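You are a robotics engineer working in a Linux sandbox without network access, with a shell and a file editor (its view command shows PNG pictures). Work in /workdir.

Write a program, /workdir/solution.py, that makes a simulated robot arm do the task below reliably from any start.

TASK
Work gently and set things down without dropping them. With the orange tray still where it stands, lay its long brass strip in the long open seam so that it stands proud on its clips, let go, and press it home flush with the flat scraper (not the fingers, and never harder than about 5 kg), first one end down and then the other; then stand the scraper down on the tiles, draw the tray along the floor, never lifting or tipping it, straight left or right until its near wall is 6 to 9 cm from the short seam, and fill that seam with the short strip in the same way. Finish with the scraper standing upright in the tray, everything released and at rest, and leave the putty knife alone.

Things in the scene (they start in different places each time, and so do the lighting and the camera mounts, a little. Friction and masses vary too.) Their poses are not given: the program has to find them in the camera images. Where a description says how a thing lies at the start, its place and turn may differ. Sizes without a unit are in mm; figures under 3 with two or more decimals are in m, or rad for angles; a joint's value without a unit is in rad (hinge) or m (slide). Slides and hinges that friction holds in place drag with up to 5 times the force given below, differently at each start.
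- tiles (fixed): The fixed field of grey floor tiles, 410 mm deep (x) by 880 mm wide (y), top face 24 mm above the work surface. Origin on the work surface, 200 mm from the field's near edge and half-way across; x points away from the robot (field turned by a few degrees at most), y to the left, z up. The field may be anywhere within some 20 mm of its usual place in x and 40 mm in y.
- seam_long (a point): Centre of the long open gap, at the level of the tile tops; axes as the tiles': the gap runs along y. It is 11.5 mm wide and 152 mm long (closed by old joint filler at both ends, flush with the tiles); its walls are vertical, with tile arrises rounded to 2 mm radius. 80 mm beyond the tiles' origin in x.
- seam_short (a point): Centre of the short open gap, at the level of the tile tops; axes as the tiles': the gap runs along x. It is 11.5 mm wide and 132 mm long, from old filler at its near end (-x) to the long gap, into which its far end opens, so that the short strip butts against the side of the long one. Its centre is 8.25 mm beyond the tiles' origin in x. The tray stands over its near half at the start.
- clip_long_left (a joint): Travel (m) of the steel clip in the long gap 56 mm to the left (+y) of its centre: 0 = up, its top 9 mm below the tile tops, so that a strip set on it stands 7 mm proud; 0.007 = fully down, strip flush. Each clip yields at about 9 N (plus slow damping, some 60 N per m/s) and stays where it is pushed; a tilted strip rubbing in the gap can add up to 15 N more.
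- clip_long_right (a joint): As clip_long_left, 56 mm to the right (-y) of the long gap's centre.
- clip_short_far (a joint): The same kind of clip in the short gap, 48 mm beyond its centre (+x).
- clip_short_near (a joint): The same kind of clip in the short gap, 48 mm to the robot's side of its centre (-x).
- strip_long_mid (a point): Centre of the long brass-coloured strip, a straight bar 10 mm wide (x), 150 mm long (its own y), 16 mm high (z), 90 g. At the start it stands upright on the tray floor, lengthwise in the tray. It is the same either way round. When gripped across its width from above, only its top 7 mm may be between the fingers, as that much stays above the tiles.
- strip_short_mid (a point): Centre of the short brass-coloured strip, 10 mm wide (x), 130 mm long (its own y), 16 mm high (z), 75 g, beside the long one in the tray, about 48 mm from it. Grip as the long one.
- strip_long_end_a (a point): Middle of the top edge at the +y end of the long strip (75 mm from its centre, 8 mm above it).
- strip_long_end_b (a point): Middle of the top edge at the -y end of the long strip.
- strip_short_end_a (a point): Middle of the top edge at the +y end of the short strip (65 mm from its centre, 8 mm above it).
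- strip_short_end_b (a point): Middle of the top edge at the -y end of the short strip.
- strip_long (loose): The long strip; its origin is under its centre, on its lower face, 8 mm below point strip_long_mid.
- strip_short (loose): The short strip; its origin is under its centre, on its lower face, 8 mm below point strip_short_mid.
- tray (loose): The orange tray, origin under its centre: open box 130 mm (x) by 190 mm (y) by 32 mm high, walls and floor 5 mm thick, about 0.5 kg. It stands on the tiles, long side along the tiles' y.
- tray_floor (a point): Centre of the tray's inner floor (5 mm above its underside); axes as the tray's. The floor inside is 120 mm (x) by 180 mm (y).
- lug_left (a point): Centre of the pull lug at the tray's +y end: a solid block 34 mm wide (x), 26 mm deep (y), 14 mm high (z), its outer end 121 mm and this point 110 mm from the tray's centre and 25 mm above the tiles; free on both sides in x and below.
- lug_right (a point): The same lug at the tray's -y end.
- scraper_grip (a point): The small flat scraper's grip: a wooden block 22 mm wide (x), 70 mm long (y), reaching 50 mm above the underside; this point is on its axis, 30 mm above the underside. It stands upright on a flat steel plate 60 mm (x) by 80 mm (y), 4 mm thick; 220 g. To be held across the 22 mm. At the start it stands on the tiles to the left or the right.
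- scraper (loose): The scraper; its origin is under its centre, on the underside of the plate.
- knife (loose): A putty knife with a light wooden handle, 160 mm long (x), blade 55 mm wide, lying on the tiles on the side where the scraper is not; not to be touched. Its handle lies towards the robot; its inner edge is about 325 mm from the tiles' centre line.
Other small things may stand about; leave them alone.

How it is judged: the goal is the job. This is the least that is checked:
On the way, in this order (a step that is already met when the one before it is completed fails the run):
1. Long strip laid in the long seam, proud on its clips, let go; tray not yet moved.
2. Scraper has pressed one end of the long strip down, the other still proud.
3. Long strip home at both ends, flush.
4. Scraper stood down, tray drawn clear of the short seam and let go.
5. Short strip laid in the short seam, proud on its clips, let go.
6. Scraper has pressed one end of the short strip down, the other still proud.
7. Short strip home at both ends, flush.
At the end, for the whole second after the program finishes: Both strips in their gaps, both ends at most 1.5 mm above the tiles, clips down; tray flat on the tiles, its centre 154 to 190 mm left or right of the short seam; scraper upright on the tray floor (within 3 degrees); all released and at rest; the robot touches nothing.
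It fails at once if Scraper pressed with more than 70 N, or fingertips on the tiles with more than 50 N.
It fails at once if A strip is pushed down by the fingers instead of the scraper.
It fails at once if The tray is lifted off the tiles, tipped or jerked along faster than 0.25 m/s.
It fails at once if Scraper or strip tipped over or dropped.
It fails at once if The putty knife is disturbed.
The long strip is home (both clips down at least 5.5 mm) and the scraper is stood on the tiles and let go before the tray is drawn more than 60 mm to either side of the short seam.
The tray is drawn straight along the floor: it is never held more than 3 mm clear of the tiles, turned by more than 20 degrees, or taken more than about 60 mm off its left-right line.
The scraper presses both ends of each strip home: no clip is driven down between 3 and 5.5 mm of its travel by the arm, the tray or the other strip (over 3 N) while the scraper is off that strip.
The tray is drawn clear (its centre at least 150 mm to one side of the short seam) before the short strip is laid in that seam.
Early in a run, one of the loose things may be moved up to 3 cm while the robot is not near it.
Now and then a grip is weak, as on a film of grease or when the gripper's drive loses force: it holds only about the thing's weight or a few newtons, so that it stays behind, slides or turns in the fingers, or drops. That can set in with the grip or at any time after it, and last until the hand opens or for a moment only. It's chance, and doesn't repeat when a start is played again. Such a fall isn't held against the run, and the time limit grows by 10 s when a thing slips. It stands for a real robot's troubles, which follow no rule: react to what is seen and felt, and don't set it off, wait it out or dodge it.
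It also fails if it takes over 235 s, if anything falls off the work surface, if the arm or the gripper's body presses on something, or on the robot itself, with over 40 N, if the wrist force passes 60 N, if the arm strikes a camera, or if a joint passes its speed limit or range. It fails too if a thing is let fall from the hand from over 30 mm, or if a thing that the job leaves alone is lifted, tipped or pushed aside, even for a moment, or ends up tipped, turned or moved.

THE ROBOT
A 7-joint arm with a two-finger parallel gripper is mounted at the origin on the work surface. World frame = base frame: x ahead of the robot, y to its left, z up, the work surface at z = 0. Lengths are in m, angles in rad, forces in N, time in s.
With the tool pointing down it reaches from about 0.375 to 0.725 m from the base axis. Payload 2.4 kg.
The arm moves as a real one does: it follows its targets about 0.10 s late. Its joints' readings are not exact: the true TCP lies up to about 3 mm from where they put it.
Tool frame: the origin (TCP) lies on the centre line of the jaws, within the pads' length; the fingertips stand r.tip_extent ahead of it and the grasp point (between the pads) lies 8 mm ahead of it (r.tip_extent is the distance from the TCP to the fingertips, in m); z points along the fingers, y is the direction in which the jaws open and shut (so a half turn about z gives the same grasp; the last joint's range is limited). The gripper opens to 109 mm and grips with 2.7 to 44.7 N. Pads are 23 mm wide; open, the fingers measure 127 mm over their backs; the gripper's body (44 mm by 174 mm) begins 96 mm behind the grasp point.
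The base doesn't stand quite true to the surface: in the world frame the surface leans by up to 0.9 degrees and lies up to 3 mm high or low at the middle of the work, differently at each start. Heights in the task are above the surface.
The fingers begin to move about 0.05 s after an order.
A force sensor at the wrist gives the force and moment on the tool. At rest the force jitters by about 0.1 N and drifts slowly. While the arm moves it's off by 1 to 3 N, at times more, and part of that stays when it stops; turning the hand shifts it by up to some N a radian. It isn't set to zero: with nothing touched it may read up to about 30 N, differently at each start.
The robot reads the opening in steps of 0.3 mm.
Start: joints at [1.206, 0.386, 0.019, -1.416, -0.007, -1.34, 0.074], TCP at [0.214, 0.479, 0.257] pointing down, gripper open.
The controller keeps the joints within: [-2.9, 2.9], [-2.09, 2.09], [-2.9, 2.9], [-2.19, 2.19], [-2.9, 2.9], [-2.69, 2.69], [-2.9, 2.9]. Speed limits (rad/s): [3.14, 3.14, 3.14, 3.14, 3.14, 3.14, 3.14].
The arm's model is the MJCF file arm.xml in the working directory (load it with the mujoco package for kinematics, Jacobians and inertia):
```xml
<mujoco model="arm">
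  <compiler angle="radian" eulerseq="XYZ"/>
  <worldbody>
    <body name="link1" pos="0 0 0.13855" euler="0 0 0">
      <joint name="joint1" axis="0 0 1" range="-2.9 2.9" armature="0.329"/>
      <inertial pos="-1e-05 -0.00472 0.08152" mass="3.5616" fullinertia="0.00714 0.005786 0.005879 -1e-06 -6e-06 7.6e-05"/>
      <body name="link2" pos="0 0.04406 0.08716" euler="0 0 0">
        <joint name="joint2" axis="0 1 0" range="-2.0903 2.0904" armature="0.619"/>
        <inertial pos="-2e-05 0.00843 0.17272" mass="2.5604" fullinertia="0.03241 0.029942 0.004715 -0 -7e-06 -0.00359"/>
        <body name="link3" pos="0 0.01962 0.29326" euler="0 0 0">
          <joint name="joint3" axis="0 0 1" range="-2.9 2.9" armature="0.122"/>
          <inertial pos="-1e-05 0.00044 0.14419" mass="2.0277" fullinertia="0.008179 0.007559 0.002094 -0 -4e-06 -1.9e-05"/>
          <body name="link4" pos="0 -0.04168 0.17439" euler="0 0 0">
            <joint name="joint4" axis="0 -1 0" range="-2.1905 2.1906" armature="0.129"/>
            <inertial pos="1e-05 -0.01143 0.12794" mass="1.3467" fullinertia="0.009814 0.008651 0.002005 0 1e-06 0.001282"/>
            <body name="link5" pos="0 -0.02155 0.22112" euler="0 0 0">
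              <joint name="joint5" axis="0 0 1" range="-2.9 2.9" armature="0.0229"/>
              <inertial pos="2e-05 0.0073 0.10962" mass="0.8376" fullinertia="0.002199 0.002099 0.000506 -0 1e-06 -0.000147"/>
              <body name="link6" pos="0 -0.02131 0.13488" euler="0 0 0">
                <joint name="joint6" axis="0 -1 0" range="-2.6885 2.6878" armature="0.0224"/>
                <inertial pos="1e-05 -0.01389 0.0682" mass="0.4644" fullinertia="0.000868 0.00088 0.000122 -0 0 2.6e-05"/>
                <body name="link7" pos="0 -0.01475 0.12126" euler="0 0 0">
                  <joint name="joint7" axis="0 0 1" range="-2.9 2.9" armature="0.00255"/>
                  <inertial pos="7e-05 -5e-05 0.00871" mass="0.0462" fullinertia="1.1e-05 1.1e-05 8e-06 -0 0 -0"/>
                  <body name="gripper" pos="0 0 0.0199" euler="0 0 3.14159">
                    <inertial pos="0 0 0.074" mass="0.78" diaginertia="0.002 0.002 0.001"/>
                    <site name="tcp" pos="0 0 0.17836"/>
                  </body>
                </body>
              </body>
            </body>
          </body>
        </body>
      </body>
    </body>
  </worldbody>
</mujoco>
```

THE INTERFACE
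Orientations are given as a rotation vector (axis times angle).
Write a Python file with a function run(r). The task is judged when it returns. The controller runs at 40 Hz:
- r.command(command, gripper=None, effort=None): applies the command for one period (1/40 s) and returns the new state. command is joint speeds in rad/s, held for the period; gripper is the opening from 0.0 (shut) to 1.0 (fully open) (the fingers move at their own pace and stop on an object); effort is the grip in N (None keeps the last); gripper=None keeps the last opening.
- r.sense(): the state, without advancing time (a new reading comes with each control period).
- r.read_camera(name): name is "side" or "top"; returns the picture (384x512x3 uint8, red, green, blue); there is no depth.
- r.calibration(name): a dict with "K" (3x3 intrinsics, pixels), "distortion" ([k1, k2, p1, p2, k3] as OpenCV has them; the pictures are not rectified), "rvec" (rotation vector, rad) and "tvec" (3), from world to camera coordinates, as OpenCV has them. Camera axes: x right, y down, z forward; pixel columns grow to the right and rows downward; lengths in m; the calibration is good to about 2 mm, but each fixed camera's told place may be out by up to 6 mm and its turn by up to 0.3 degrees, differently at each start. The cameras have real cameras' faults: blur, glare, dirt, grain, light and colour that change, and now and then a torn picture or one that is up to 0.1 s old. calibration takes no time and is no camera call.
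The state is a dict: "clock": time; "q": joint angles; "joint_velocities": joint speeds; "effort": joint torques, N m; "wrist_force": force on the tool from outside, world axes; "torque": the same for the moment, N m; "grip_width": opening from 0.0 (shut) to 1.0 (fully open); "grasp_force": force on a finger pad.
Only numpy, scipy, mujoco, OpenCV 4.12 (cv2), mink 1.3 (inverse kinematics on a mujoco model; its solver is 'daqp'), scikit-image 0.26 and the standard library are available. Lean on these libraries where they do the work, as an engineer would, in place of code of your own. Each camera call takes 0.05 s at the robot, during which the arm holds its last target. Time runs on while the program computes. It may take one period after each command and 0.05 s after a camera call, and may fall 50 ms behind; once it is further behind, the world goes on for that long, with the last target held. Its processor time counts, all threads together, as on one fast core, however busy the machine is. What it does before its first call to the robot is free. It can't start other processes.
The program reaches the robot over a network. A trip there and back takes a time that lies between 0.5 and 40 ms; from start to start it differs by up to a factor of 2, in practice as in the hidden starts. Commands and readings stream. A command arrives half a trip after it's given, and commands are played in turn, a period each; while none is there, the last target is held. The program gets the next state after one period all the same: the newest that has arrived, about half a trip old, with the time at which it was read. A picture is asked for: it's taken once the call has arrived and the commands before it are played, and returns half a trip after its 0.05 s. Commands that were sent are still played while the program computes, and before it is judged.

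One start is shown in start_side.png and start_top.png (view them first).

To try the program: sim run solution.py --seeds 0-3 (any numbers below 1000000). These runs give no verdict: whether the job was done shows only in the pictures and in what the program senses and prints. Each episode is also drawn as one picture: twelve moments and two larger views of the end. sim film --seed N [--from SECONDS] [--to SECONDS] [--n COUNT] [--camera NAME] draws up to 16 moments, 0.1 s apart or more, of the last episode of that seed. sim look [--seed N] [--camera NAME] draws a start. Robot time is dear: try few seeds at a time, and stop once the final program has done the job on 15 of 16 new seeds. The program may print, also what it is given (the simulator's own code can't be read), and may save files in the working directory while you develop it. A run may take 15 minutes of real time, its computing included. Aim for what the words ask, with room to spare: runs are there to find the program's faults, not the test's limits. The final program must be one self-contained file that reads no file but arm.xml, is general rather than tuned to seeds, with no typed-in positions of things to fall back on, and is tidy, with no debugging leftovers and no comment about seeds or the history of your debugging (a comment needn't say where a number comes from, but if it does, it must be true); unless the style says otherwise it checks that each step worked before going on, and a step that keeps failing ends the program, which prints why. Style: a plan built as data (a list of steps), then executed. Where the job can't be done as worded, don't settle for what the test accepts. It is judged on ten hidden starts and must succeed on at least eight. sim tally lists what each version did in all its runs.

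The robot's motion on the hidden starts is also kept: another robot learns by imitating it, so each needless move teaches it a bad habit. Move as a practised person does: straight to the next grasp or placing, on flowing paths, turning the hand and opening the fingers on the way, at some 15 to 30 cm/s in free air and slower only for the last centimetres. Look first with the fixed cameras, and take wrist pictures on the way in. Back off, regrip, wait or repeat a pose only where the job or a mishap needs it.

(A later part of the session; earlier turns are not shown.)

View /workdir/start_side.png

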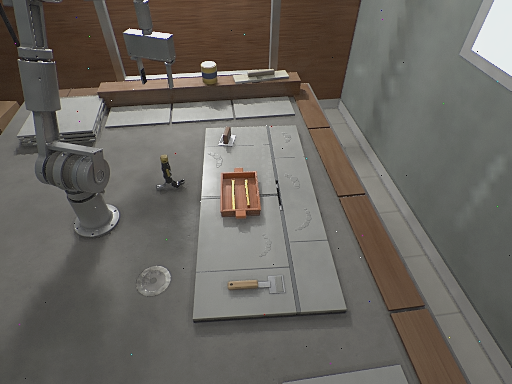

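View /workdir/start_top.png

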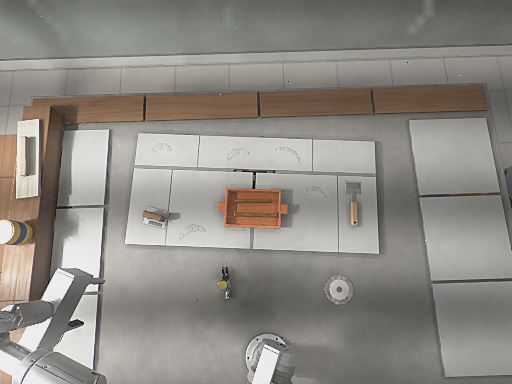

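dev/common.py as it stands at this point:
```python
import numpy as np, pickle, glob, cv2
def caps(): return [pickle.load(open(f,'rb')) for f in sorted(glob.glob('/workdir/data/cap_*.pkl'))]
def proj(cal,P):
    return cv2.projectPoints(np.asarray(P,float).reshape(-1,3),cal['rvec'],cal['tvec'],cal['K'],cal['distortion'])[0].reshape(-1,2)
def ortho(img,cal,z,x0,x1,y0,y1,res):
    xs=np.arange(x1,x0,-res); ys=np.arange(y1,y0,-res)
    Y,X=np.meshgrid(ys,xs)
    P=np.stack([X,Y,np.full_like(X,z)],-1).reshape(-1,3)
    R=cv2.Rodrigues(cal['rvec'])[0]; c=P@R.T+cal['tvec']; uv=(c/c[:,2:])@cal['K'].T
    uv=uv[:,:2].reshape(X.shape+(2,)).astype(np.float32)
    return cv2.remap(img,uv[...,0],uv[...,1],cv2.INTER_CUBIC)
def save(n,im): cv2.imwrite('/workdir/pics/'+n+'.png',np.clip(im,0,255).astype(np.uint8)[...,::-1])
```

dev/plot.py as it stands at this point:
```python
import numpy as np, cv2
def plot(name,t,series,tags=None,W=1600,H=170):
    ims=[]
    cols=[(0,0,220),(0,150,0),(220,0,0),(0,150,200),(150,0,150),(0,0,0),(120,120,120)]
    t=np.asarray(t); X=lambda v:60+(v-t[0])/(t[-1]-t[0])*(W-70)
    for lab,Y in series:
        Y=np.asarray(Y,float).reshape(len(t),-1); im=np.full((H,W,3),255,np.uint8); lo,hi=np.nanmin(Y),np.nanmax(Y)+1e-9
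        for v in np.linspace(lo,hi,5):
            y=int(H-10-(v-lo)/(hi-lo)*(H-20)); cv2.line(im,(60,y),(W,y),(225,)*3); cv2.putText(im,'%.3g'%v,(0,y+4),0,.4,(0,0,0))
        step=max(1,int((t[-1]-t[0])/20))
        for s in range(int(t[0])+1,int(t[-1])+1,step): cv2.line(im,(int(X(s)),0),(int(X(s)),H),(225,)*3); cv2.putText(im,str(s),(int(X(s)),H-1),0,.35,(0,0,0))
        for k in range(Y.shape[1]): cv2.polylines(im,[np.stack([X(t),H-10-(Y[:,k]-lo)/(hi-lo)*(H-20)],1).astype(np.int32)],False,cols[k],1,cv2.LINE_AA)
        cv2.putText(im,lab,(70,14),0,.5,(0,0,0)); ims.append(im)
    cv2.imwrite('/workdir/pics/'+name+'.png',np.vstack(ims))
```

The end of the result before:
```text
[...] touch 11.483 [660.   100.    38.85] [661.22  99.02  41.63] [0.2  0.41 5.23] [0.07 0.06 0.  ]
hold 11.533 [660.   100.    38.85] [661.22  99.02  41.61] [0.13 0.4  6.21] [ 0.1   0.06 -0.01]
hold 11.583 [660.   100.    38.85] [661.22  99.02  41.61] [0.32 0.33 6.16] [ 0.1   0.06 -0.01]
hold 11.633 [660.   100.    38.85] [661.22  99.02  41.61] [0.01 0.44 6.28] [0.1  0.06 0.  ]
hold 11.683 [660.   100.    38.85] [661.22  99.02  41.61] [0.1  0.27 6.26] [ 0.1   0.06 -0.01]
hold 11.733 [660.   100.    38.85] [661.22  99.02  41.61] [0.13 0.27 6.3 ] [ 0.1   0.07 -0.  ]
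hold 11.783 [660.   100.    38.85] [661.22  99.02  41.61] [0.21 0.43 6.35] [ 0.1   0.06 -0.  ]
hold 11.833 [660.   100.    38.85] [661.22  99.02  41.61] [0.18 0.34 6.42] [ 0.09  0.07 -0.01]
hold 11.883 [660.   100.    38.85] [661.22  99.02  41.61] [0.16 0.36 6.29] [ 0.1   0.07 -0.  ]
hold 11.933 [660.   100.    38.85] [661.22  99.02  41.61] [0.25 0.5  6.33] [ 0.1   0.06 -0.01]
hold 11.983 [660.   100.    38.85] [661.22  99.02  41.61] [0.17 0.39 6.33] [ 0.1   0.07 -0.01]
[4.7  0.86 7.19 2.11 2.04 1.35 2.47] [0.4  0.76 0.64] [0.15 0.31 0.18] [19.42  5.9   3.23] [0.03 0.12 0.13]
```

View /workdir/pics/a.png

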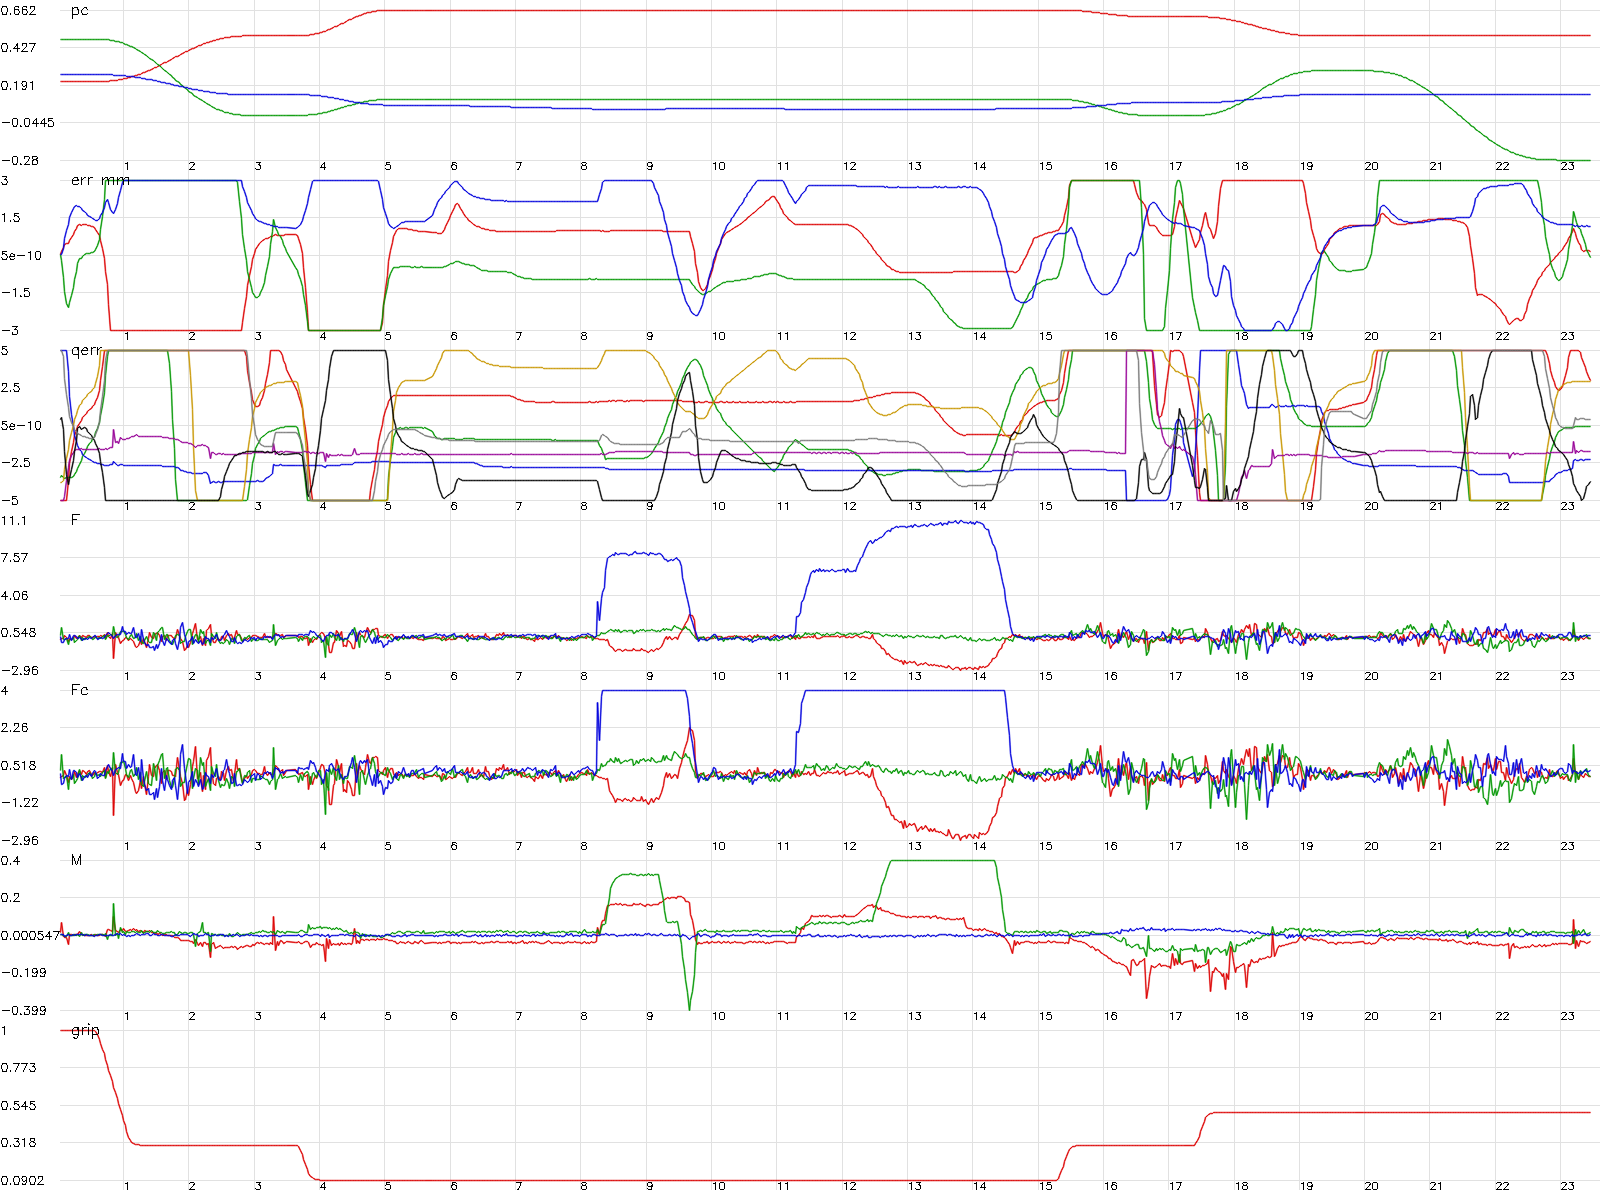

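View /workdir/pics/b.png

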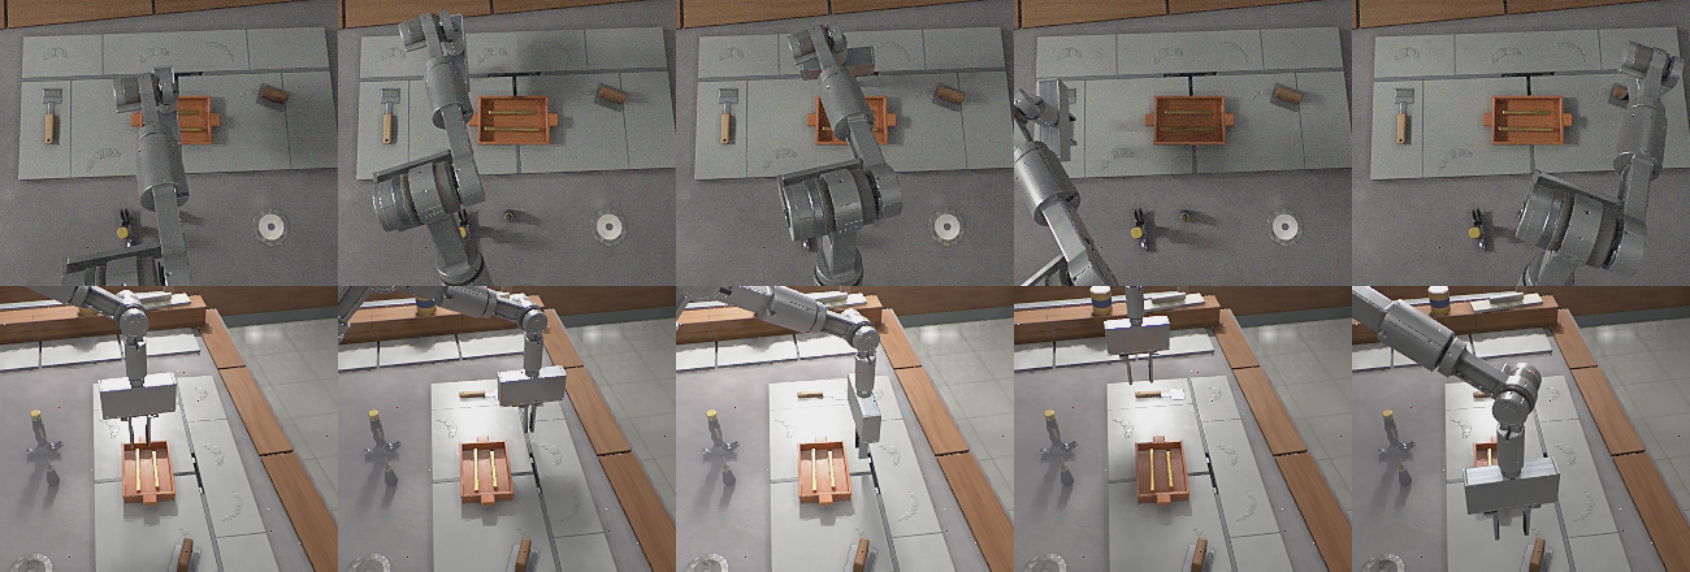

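```bash
cd /workdir/dev; cat > v3.py <<'E'
from common import *; from plot import plot
import mujoco
log,pics=pickle.load(open('../data/exp1.pkl','rb'))
A=lambda k:np.array([l[k] for l in log]); t=A('clock'); q=A('q'); qc=A('qc'); v=A('joint_velocities')
np.set_printoptions(precision=4,suppress=True,linewidth=200)
vc=np.gradient(qc,axis=0)*40; ac=np.gradient(vc,axis=0)*40; vm=np.gradient(q,axis=0)*40; am=np.gradient(vm,axis=0)*40
ok=np.ones(len(t),bool); ok[:30]=False
for i in np.where(np.diff(t)>.04)[0]: ok[i-2:i+12]=False
ok&=np.abs(A('wrist_force')[:,2]-A('wrist_force')[0,2])<2
S=[]
for j in range(7):
    k=ok&(abs(vm[:,j])>.004)
    X=np.c_[np.ones(len(t)),np.sign(vm[:,j]),vm[:,j],am[:,j]]
    e=qc[:,j]-q[:,j]; c=np.linalg.lstsq(X[k],e[k],rcond=None)[0]; print(j,c,(e-X@c)[k].std(),k.sum())
    S.append(('j%d'%(j+1),np.c_[np.clip((e-c[2]*vm[:,j]-c[3]*am[:,j])*1e3,-8,8),np.clip(vm[:,j]*100,-3,3)]))
plot('a',t,S); print(q[::80])
E
python v3.py
```

View /workdir/pics/a.png

```text
0 [-0.0011  0.0003  0.0921  0.004 ] 0.0025115774298839198 423
1 [0.0005 0.0008 0.0914 0.0036] 0.0015853800399932253 495
2 [0.0023 0.001  0.0942 0.002 ] 0.003482350139774811 84
3 [-0.0026  0.0015  0.0912  0.0029] 0.0014858491490643908 527
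4 [ 0.0019 -0.0001  0.0939  0.0024] 0.0017726938700687528 78
5 [ 0.0019 -0.0001  0.0949  0.0013] 0.0016581866603860007 551
6 [ 0.0006 -0.0013  0.0918  0.0026] 0.0016187829489103227 405
[[ 1.2045  0.3857  0.0217 -1.4193 -0.0054 -1.3377  0.0754]
 [ 0.5025  0.267  -0.0032 -1.8287 -0.001  -1.0426 -0.9198]
 [ 0.0937  0.5045 -0.0027 -1.6444 -0.0021 -0.992  -1.4739]
 [ 0.2057  0.8383 -0.0025 -1.1888 -0.0019 -1.112  -1.3681]
 [ 0.2053  0.8595 -0.0028 -1.2088 -0.002  -1.0722 -1.3682]
 [ 0.2053  0.856  -0.003  -1.2063 -0.002  -1.0783 -1.3681]
 [ 0.2053  0.8599 -0.003  -1.2089 -0.0019 -1.0711 -1.3681]
 [ 0.2054  0.863  -0.0031 -1.2023 -0.002  -1.0791 -1.3687]
 [ 0.1101  0.7621 -0.003  -1.3165 -0.0019 -1.06   -2.5514]
 [ 0.2583  0.631   0.0012 -1.4769 -0.0027 -1.0312 -2.2276]
 [ 0.5582  0.572  -0.0027 -1.4904 -0.0017 -1.0769 -1.0161]
 [-0.4007  0.5503 -0.0038 -1.526  -0.0019 -1.0627 -1.9699]]
```

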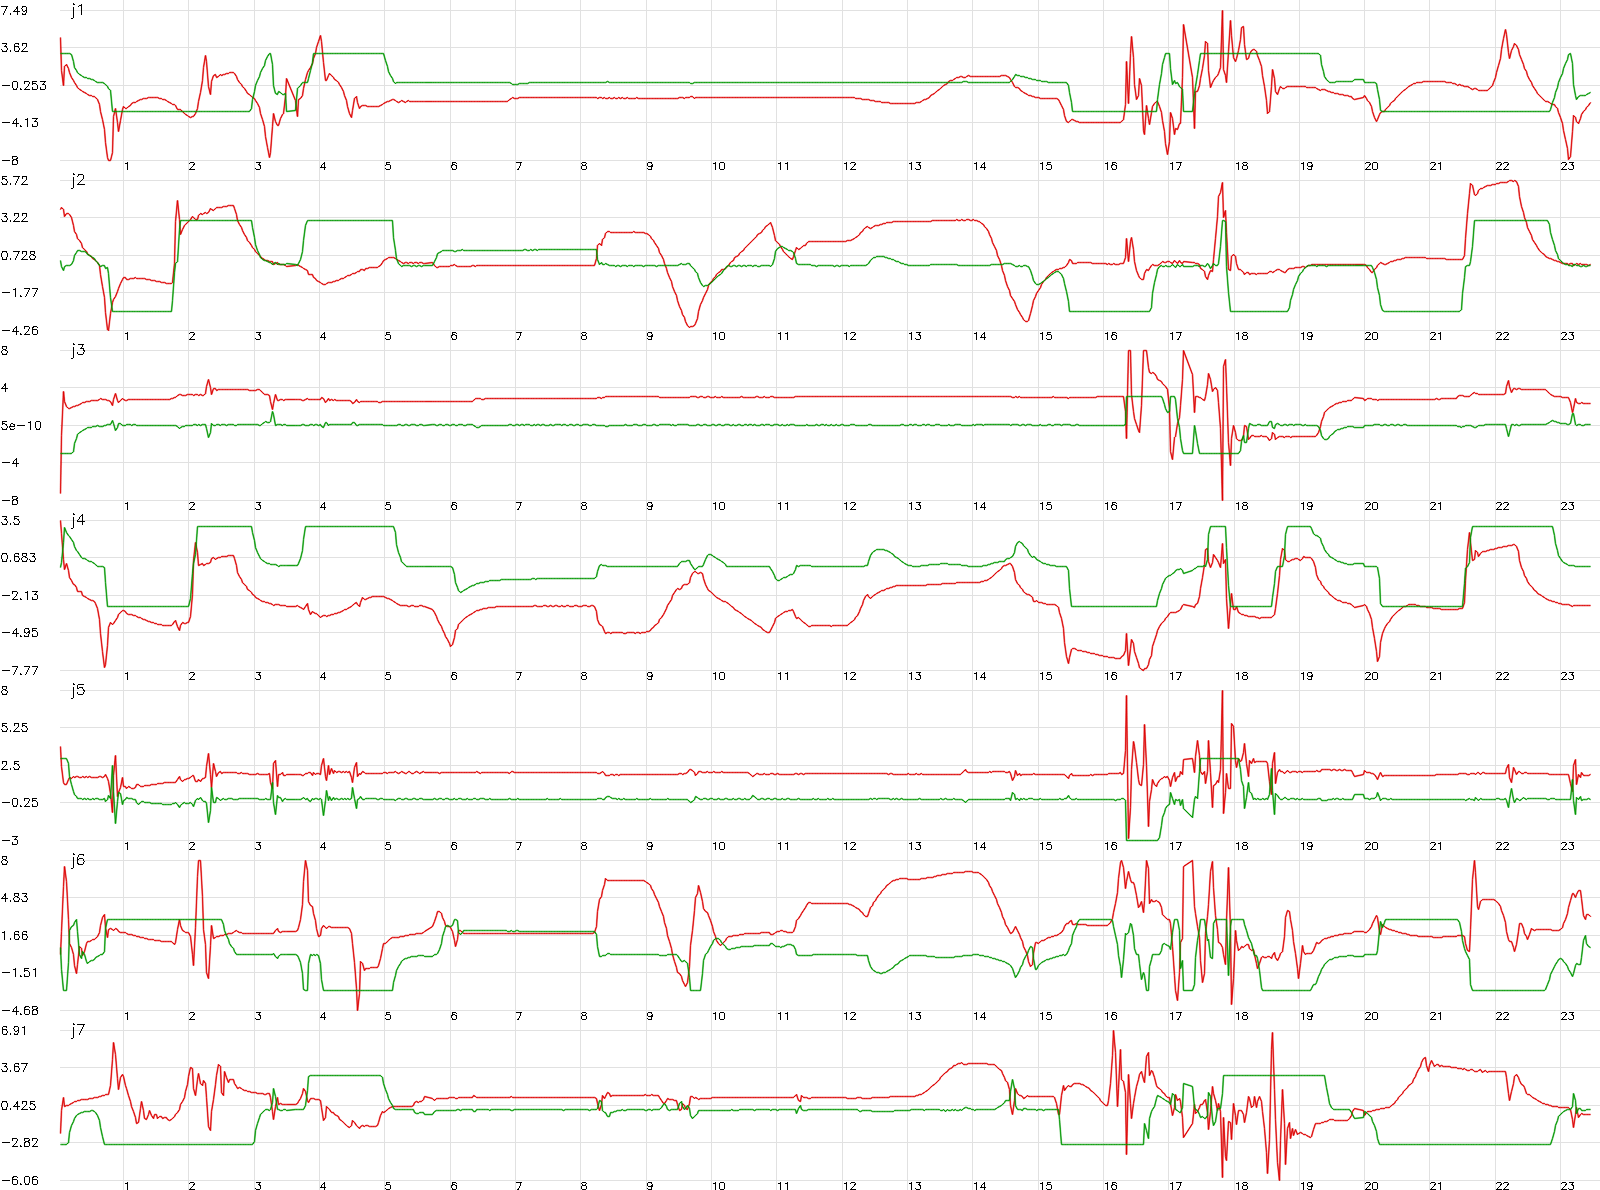

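```bash
cd /workdir/dev; cat > p_vision1.py <<'E'
# ---------------------------------------------------------------- geometry

def rot_z(angle):
    return Rotation.from_rotvec([0, 0, angle]).as_matrix()


def unit(angle):
    """Horizontal unit vector at this heading."""
    return np.array([np.cos(angle), np.sin(angle), 0.0])


def wrap_half(angle):
    """The equivalent angle within +-90 degrees, for things that are alike either way round."""
    return (angle + np.pi / 2) % np.pi - np.pi / 2


def vec(x, y, z):
    return np.array([x, y, z], float)


def at_height(point, z):
    return vec(point[0], point[1], z)


# ---------------------------------------------------------------- cameras and the tile field

class Camera:
    """A pinhole camera; R and t lead from the frame it is posed in to the camera's own."""

    def __init__(self, K, R, t):
        self.K, self.R, self.t = K, R, t
        self.centre = -R.T @ t

    def project(self, points):
        p = (points @ self.R.T + self.t) @ self.K.T
        return p[..., :2] / p[..., 2:]

    def on_plane(self, pixels, z):
        rays = np.c_[pixels, np.ones(len(pixels))] @ np.linalg.inv(self.K).T @ self.R
        return self.centre + rays * ((z - self.centre[2]) / rays[:, 2:])

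    def sample(self, image, points):
        """The picture's values at a 2-D array of points."""
        uv = self.project(points).astype(np.float32)
        return cv2.remap(image, uv[..., 0], uv[..., 1], cv2.INTER_LINEAR, borderMode=cv2.BORDER_REPLICATE)

    def nudged(self, shift, turn):
        R = self.R @ Rotation.from_rotvec(turn).as_matrix()
        return Camera(self.K, R, -R @ (self.centre + shift))

    def in_frame(self, R, origin):
        return Camera(self.K, self.R @ R, self.R @ origin + self.t)


def grid(xs, ys, z):
    x, y = np.meshgrid(xs, ys, indexing="ij")
    return np.stack([x, y, np.full_like(x, z)], -1)


def log_grey(image):
    return np.log(image.mean(2) + 10)


def orangeness(image):
    red, green, blue = cv2.split(image)
    return (red - green) / (red + green + blue + 30)


def line_response(profile, width, step):
    """How much darker a band of this width is than the brighter... than both its flanks."""
    band = ndimage.gaussian_filter1d(profile, max(width / 3, 0.002) / step, axis=-1, order=2, mode="nearest")
    return band


def rough_field(camera, image):
    """Origin and heading of the tiles in the world, from the joints that run past the tray."""
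    xs, ys = np.arange(0.3, 0.8, 0.004), np.arange(-0.25, 0.25, 0.004)
    plan = grid(xs, ys, TILE_TOP + TRAY_SIZE[2] / 2)
    orange = camera.sample(orangeness(image), plan)
    labels, count = ndimage.label(orange > 0.5 * np.percentile(orange, 95))
    if not count:
        raise Failure("the tray is not to be seen")
    tray = plan[labels == 1 + np.argmax(np.bincount(labels.ravel())[1:])].mean(0)
    tray[2] = TILE_TOP
    grey, step, best = log_grey(image), 0.002, (-np.inf,)
    xs = np.arange(0.07, 0.20, step)
    plan = grid(xs, np.arange(-0.36, 0.36, 0.006), 0)
    for heading in np.radians(np.arange(-9, 9.1, 0.5)):
        band = line_response(camera.sample(grey, plan @ rot_z(heading).T + tray).mean(1), GAP_WIDTH, step)
        best = max(best, (band.max(), heading, xs[band.argmax()]))
    _, heading, x = best
    origin = tray + (x - LONG_SEAM_X) * unit(heading)
    ys = np.arange(-0.07, 0.07, step)
    plan = grid(np.r_[np.arange(-0.19, -0.14, 0.004), np.arange(0.03, 0.07, 0.004)], ys, 0)
    band = line_response(camera.sample(grey, plan @ rot_z(heading).T + origin).mean(0), GAP_WIDTH, step)
    return origin + ys[band.argmax()] * unit(heading + np.pi / 2), heading


def measure_marks(camera, grey, marks, reach):
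    """Pixels at which short pieces of the field's joints and edges are seen, and which were clear."""
    step = 0.0005
    across = np.arange(-reach - 0.012, reach + 0.0121, step)
    inner = np.flatnonzero(np.abs(across) <= reach)
    pixels, seen = [], []
    for centre, normal, width in marks:
        along = np.linspace(-0.02, 0.02, 17)[:, None, None] * np.cross(normal, [0, 0, 1])
        profile = camera.sample(grey, centre + along + across[:, None] * normal).mean(0)
        if width:
            response = line_response(profile, width, step) * (max(width / 3, 0.002) / step) ** 2
        else:
            response = -ndimage.gaussian_filter1d(profile, 0.002 / step, order=1) * 0.002 / step
        i = inner[response[inner].argmax()]
        a, b, c = response[i - 1:i + 2]
        seen.append(b > 0.012 and b > max(a, c))
        offset = across[i] + (step * (a - c) / (2 * (a - 2 * b + c)) if seen[-1] else 0)
        pixels.append(camera.project(centre + offset * normal))
    return np.array(pixels), np.array(seen)


def field_marks():
    """(centre, normal, width) of pieces of filled joint, and with no width, of the field's outer edge."""
    ex, ey = vec(1, 0, 0), vec(0, 1, 0)
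    marks = [(vec(LONG_SEAM_X, s * y, 0), ex, GAP_WIDTH) for s in (1, -1) for y in np.arange(0.10, 0.42, 0.04)]
    marks += [(vec(x, 0, 0), ey, GAP_WIDTH) for x in (-0.175, -0.165, -0.155, 0.045)]
    for y in np.arange(-0.4, 0.41, 0.08):
        marks += [(vec(FIELD_X[0], y, 0), -ex, 0), (vec(FIELD_X[1], y, 0), ex, 0)]
    for x in (-0.17, -0.12, -0.07, -0.02, 0.03, 0.13, 0.18):
        marks += [(vec(x, s * FIELD_HALF_Y, 0), s * ey, 0) for s in (1, -1)]
    return marks


def register(told, images):
    """Adjust the field's pose and the cameras' together. Returns the field's turn and origin
    in the world, and the cameras posed in the field's frame."""
    origin, heading = rough_field(told["top"], images["top"])
    marks = field_marks()
    centres, normals = (np.array([m[i] for m in marks]) for i in (0, 1))
    noise = np.array([0.0004 if m[2] else 0.001 for m in marks])
    spread = np.r_[0.05, 0.05, 0.002, 0.007, 0.007, 0.1, np.tile([0.003] * 3 + [0.0022] * 3, len(told))]
    greys = {name: log_grey(images[name]) for name in told}

    def unpack(x):
        x = (x * spread).reshape(-1, 2, 3)
        R, o = Rotation.from_rotvec(x[0, 1]).as_matrix() @ rot_z(heading), origin + x[0, 0]
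        return R, o, {name: told[name].nudged(*d).in_frame(R, o) for name, d in zip(told, x[1:])}

    def misfit(x, found, slack):
        errors = []
        for name, camera in unpack(x)[2].items():
            pixels, seen = found[name]
            e = (((camera.on_plane(pixels, 0) - centres) * normals).sum(1) / (noise * slack))[seen]
            errors.append(np.sign(e) * np.sqrt(2 * np.log1p(e * e / 2)))
        return np.concatenate(errors + [x])

    x = np.zeros(len(spread))
    for reach, slack in ((0.018, 8), (0.006, 2), (0.004, 1)):
        found = {name: measure_marks(camera, greys[name], marks, reach) for name, camera in unpack(x)[2].items()}
        x = least_squares(misfit, x, args=(found, slack), method="lm", ftol=1e-3).x
    DBG.update(x=x*spread,found=found,marks=marks)
    return unpack(x)
E
cat > head.py <<'E'
import cv2, numpy as np
from scipy import ndimage
from scipy.optimize import least_squares
from scipy.spatial.transform import Rotation
TILE_TOP=.024; TRAY_SIZE=(.13,.19,.032); GAP_WIDTH=.0115; LONG_SEAM_X=.08; FIELD_X=(-.2,.21); FIELD_HALF_Y=.44
class Failure(Exception): pass
DBG={}
exec(open('/workdir/dev/p_vision1.py').read())
def told(d): return {c:Camera(d[c+'_cal']['K'],cv2.Rodrigues(d[c+'_cal']['rvec'])[0],d[c+'_cal']['tvec']) for c in('top','side')}
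def imgs(d,n=3): return {c:np.median(d[c][:n],0).astype(np.float32) for c in('top','side')}
E
cat > v4.py <<'E'
from common import *; from head import *; import time
np.set_printoptions(precision=1,suppress=True,linewidth=220)
O={'top':[],'side':[]};E={'top':[],'side':[]}
for d in caps():
    I=imgs(d); t=time.time(); R,o,cams=register(told(d),I); print(round(time.time()-t,2),o*1e3,DBG['x'][2:]*1e3)
    m=DBG['marks']; C=np.array([k[0] for k in m]); N=np.array([k[1] for k in m])
    for c in cams:
        px,seen=DBG['found'][c]; e=((cams[c].on_plane(px,0)-C)*N).sum(1)*1e3; e[~seen]=np.nan; E[c].append(e)
        O[c].append(cams[c].sample(I[c],grid(np.arange(.24,-.23,-.0007),np.arange(.47,-.47,-.0007),0)))
for c in E: print(c,np.nanmedian(E[c],0),np.nanstd(E[c],0),sep='\n')
save('a',np.vstack([np.mean(O[c],0) for c in O]))
E
python v4.py
```

View /workdir/pics/a.png

```text
0.08 [557.9 -62.7  22.8] [-1.2 17.4 -0.7  6.4 -3.1 -0.3 -2.1 -1.5 -0.2  0.5  3.1  0.3  4.8  1.3 -0.3  0.8]
0.08 [548.4  29.7  21.6] [-2.4  5.2 11.9  1.8  2.3 -0.3  2.4  2.1  1.1  1.8 -2.4  0.3  3.  -2.8  1.  -2.8]
0.08 [509.3 -59.6  21.5] [-2.5 17.3 -5.5  8.4 -0.2 -0.2  4.6 -0.8 -0.6 -1.   0.2  0.2  1.1  2.3  0.6  1.1]
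0.08 [575.  -36.   22.9] [ -1.1  20.9 -11.4   0.8  -0.7   2.6  -4.   -2.1   1.3   1.7   0.7  -2.6   6.5   1.   -2.5  -1.5]
0.08 [589.   30.9  22.7] [-1.3  1.4 -9.7  6.6  0.9  3.1 -0.2  0.7  0.6 -1.2 -0.9 -3.1  3.2 -2.6 -1.   0.7]
0.08 [522.8 -64.3  22. ] [-2.   9.2  2.1 10.5 -0.9  0.5  2.2  0.3 -0.   1.4  0.9 -0.5  2.3 -0.3  0.5 -1. ]
0.08 [538.2  -0.9  24.6] [ 0.6  3.4  5.5 -2.4  1.4  1.5 -0.8 -1.1  1.7  0.2 -1.4 -1.6 -0.4  1.4 -1.  -0.9]
0.08 [579.   36.   23.4] [-0.6 14.8 -6.7 12.1 -0.4  3.   1.2  0.2 -1.4  1.4  0.4 -3.   0.   0.7  0.9 -1.4]
0.08 [565.4  22.5  23.5] [-0.5  2.8  7.5 10.9 -0.5  2.5 -1.4  1.   0.3  0.7  0.5 -2.5  2.4 -2.2  0.3 -0.5]
0.08 [584.3 -18.2  22.3] [-1.7  2.6 -0.1 11.3 -3.   1.   0.5 -1.2 -2.2 -1.6  3.  -1.   3.3 -0.1  2.   2.9]
0.09 [507.9 -83.6  22.4] [-1.6  3.5 -9.2 10.   2.1  0.6  1.5 -1.   0.8 -1.7 -2.1 -0.6  2.1  0.5 -1.   0.7]
0.09 [519.6  25.5  22.6] [-1.4 15.1 -6.3  3.5 -1.9  4.4  2.1 -0.7 -0.7  0.6  1.9 -4.5  1.   0.9  0.  -0. ]
top
[-0.4 -0.2 -0.2 -0.2 -0.1 -0.6 -0.3 -0.2 -0.7 -0.2 -0.7 -1.3 -0.7 -0.2 -0.3 -0.6 -0.3 -0.2 -0.3  0.7 -0.8  0.4 -0.6  0.5 -1.   0.8 -1.   0.5 -1.5  0.4 -1.8  0.3 -2.1  0.3 -2.4  0.4 -2.5  0.5 -2.4  0.8 -2.5  0.7  0.8
  0.3  0.6  0.2  0.4  0.2  0.3 -0.2  0.3  0.   0.   0.1 -0.2  0.2]
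[1.3 0.9 1.6 0.9 1.2 2.2 1.9 2.2 1.9 1.2 1.  1.3 1.8 1.7 1.6 1.2 0.5 0.7 0.9 0.6 0.8 1.  0.9 1.  1.1 0.8 0.9 0.7 1.  1.  1.1 0.9 1.2 1.2 1.1 1.3 1.4 1.3 1.4 1.2 1.6 1.2 0.8 0.5 0.6 0.7 0.5 0.3 0.4 0.4 0.4 0.2 0.4 0.5
 0.4 0.4]
side
[-0.3 -0.4 -0.3 -0.1  0.3  0.1  0.6 -0.1 -0.2 -0.4 -0.3 -0.6 -0.1 -0.2 -0.1  0.1 -0.4 -0.3 -0.5  1.3 -0.8  3.2 -0.6  2.9 -0.6  2.6 -0.3  2.1 -0.3  1.5 -0.6  1.   0.1  0.3 -0.1 -0.3  0.  -0.4  0.3 -0.3  0.1 -0.4  0.5
 -0.3  0.2 -0.2  0.4 -0.3  0.2 -0.3 -0.  -0.1 -0.3 -0.1 -1.3  0.1]
[2.1 1.5 1.6 2.  0.6 0.8 1.  1.1 1.8 1.5 1.5 1.2 1.6 1.4 1.1 1.2 1.5 1.5 1.7 1.1 1.8 2.6 1.7 2.4 1.6 2.3 1.5 2.  1.6 1.7 1.5 1.6 1.8 1.5 1.6 1.4 1.5 1.3 1.3 1.4 1.5 1.4 0.9 0.5 1.1 0.4 0.7 0.5 1.  0.4 0.7 0.4 0.9 0.5
 1.5 0.6]
```

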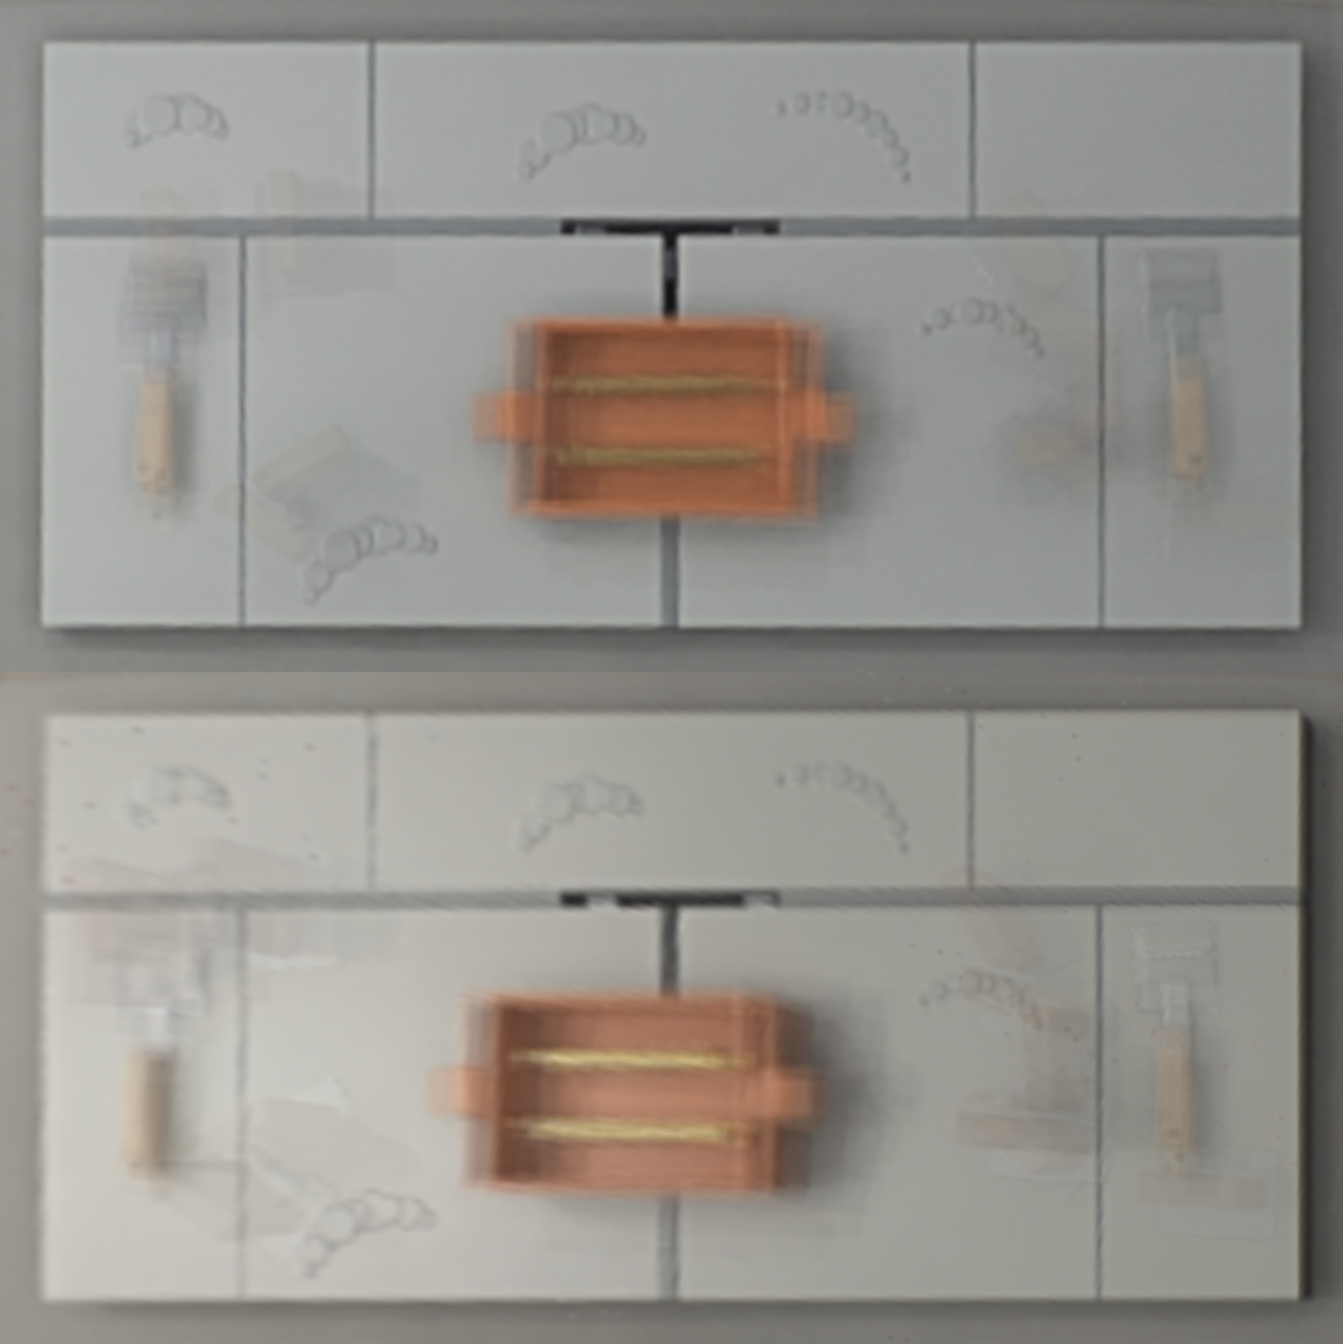

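```bash
cd /workdir/dev; python - <<'E'
s=open('p_vision1.py').read()
a=s.index('def line_response'); b=s.index('def rough_field')
s=s[:a]+'''def fall(profile, step):
    """How steeply a brightness profile falls, as a share of its level."""
    sigma = 0.0018 / step
    return -ndimage.gaussian_filter1d(profile, sigma, order=1, mode="nearest") * sigma / profile.mean()


def line_response(profile, width, step):
    """Peaks at the middle of a dark line of this width."""
    slope, i, half = fall(profile, step), np.arange(len(profile)), width / 2 / step
    return (np.interp(i - half, i, slope) - np.interp(i + half, i, slope)) / 2


'''+s[b:]
s=s.replace('''def log_grey(image):
    return np.log(image.mean(2) + 10)''','''def brightness(image):
    return image.mean(2) + 10''').replace('log_grey','brightness')
s=s.replace('''        if width:
            response = line_response(profile, width, step) * (max(width / 3, 0.002) / step) ** 2
        else:
            response = -ndimage.gaussian_filter1d(profile, 0.002 / step, order=1) * 0.002 / step
''','''        response = line_response(profile, width, step) if width else fall(profile, step)
''')
s=s.replace('''    for y in np.arange(-0.4, 0.41, 0.08):''','''    for y, xs in CROSS_JOINTS:
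        marks += [(vec(x, s * y, 0), ey, CROSS_JOINT_WIDTH) for x in xs for s in (1, -1)]
    for y in np.arange(-0.4, 0.41, 0.08):''')
open('p_vision1.py','w').write(s)
h=open('head.py').read().replace('class Failure','CROSS_JOINTS=((.3,np.arange(-.17,.06,.04)),(.21,(.115,.15,.185))); CROSS_JOINT_WIDTH=.005\nclass Failure');open('head.py','w').write(h)
E
python v4.py
```

```text
0.1 [558.7 -63.2  24. ] [ 0.  11.4  5.4  8.2 -1.5 -1.1 -2.  -0.8 -0.9 -1.5  1.5  1.1  2.   1.3  1.1  2.2]
0.1 [551.1  29.5  22.6] [-1.4  0.8 15.5  2.5  2.  -2.5  1.   1.4  2.   0.1 -2.   2.6  2.2 -1.9  0.1 -0.9]
0.1 [513.2 -59.9  22.1] [-1.9 14.7  0.4  8.3 -0.7 -0.6  4.2 -0.5  1.1 -3.   0.7  0.6  0.1  2.1 -0.7  3.3]
0.1 [576.4 -36.6  24.5] [ 0.5 14.1 -3.8  3.7  0.3  1.7 -4.4 -1.   1.4 -1.5 -0.3 -1.7  3.4  0.6 -2.1  1.3]
0.09 [588.   32.9  21.9] [ -2.1   3.3 -13.    4.9   0.2   2.4  -2.   -1.9   0.6  -0.1  -0.2  -2.4   6.6  -1.1  -1.4  -0.1]
0.1 [526.  -65.1  23.4] [-0.6  2.7 12.2  2.1 -0.7 -1.4  1.8  0.7  1.3 -2.2  0.7  1.4 -0.5  0.  -0.   2.7]
0.1 [536.9  -0.3  24.7] [ 0.7  2.7  7.5 -2.7  0.9  2.5 -1.4 -1.1  1.5  1.6 -0.9 -2.5 -0.2  1.1 -0.7 -2.1]
0.09 [580.4  36.7  23.6] [-0.4 13.6 -6.   2.1 -1.2  1.5 -0.7 -1.2 -0.3 -0.3  1.3 -1.5  1.5  1.5 -0.4  0.8]
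0.1 [565.6  23.5  23.6] [-0.4 -0.4  8.6  1.9 -0.   0.4 -2.5 -0.7  0.5 -0.7  0.  -0.4  3.5 -0.9  0.2  0.7]
0.1 [588.4 -17.9  22.7] [-1.3 -0.1 11.   1.7 -3.2  0.2 -0.4 -1.7 -0.6 -2.5  3.3 -0.2  3.3  0.3  1.3  3.9]
0.1 [511.1 -84.8  23.4] [-0.6 -2.2 -2.4 -2.2  1.5 -0.5  1.3 -0.8  2.3 -0.8 -1.5  0.5  0.   0.8 -2.1  0.1]
0.1 [522.9  24.9  23.6] [-0.4 10.8 12.5  5.4 -1.3  2.3  1.2 -0.9  0.  -2.1  1.3 -2.3 -0.3  1.7  1.1  2.5]
top
[-0.1  0.1 -0.  -0.   0.  -0.3  0.  -0.1 -0.1  0.   0.1  0.  -0.1 -0.   0.2  0.   0.3  0.5  0.5  0.7 -0.1 -0.4 -0.  -0.4 -0.2 -0.5  0.1 -0.4  0.1 -0.5  0.2 -0.3 -0.  -0.4  0.2 -0.4  0.2 -0.3 -0.5 -0.5 -0.3 -0.5 -0.2
 -0.2 -0.4 -0.4 -0.4 -0.3 -0.4 -0.3 -0.5 -0.5 -0.8 -0.4 -0.5 -0.4 -0.6 -0.2 -0.5 -0.2  0.2 -1.  -0.  -0.9  0.1 -0.9 -0.1 -0.9  0.  -0.9  0.2 -0.7  0.1 -0.4]
[0.4 0.3 0.2 0.3 0.2 0.3 0.3 0.3 0.3 0.3 0.3 0.4 0.4 0.2 0.2 0.3 0.3 0.3 0.3 0.5 0.3 0.5 0.3 0.2 0.2 0.5 0.2 0.4 0.3 0.4 0.3 0.3 0.5 0.4 0.2 0.4 0.3 0.3 0.2 0.5 0.2 0.4 0.3 0.3 0.4 0.3 0.4 0.3 0.4 0.4 0.4 0.4 0.3 0.4
 0.5 0.5 0.4 0.4 0.3 0.5 0.6 0.3 0.4 0.5 0.4 0.3 0.3 0.3 0.3 0.2 0.3 0.3 0.4 0.4]
side
[ 0.  -0.1 -0.  -0.1 -0.1  0.   0.  -0.1  0.1  0.   0.   0.1 -0.   0.   0.   0.  -0.1 -0.1  0.   1.1  0.1 -0.  -0.1 -0.1 -0.  -0.1  0.3 -0.1 -0.5 -0.2  0.2 -0.  -0.1  0.   0.2 -0.   0.   0.   0.1 -0.2  0.1 -0.2 -0.
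 -0.2  0.  -0.2 -0.2 -0.1 -0.4 -0.1 -0.2 -0.2 -0.3 -0.1 -0.5 -0.  -0.3 -0.  -0.4  0.1 -0.3 -0.1 -0.5 -0.1  0.3 -0.2  0.1 -0.3 -0.1 -0.3  0.4 -0.1 -0.2  0.1]
[0.2 0.2 0.2 0.2 0.5 0.2 1.  0.1 0.2 0.1 0.2 0.1 0.1 0.1 0.1 0.1 0.4 0.3 0.3 0.6 0.5 0.3 0.5 0.2 0.7 0.4 0.5 0.3 0.4 0.2 0.8 0.1 0.7 0.2 0.6 0.2 0.7 0.2 0.2 0.1 0.2 0.1 0.2 0.1 0.2 0.1 0.5 0.1 0.4 0.2 0.5 0.2 0.7 0.2
 0.6 0.2 0.6 0.2 0.8 0.2 0.7 0.2 0.7 0.2 0.9 0.2 0.8 0.2 0.8 0.1 1.  0.1 0.8 0.1]
```

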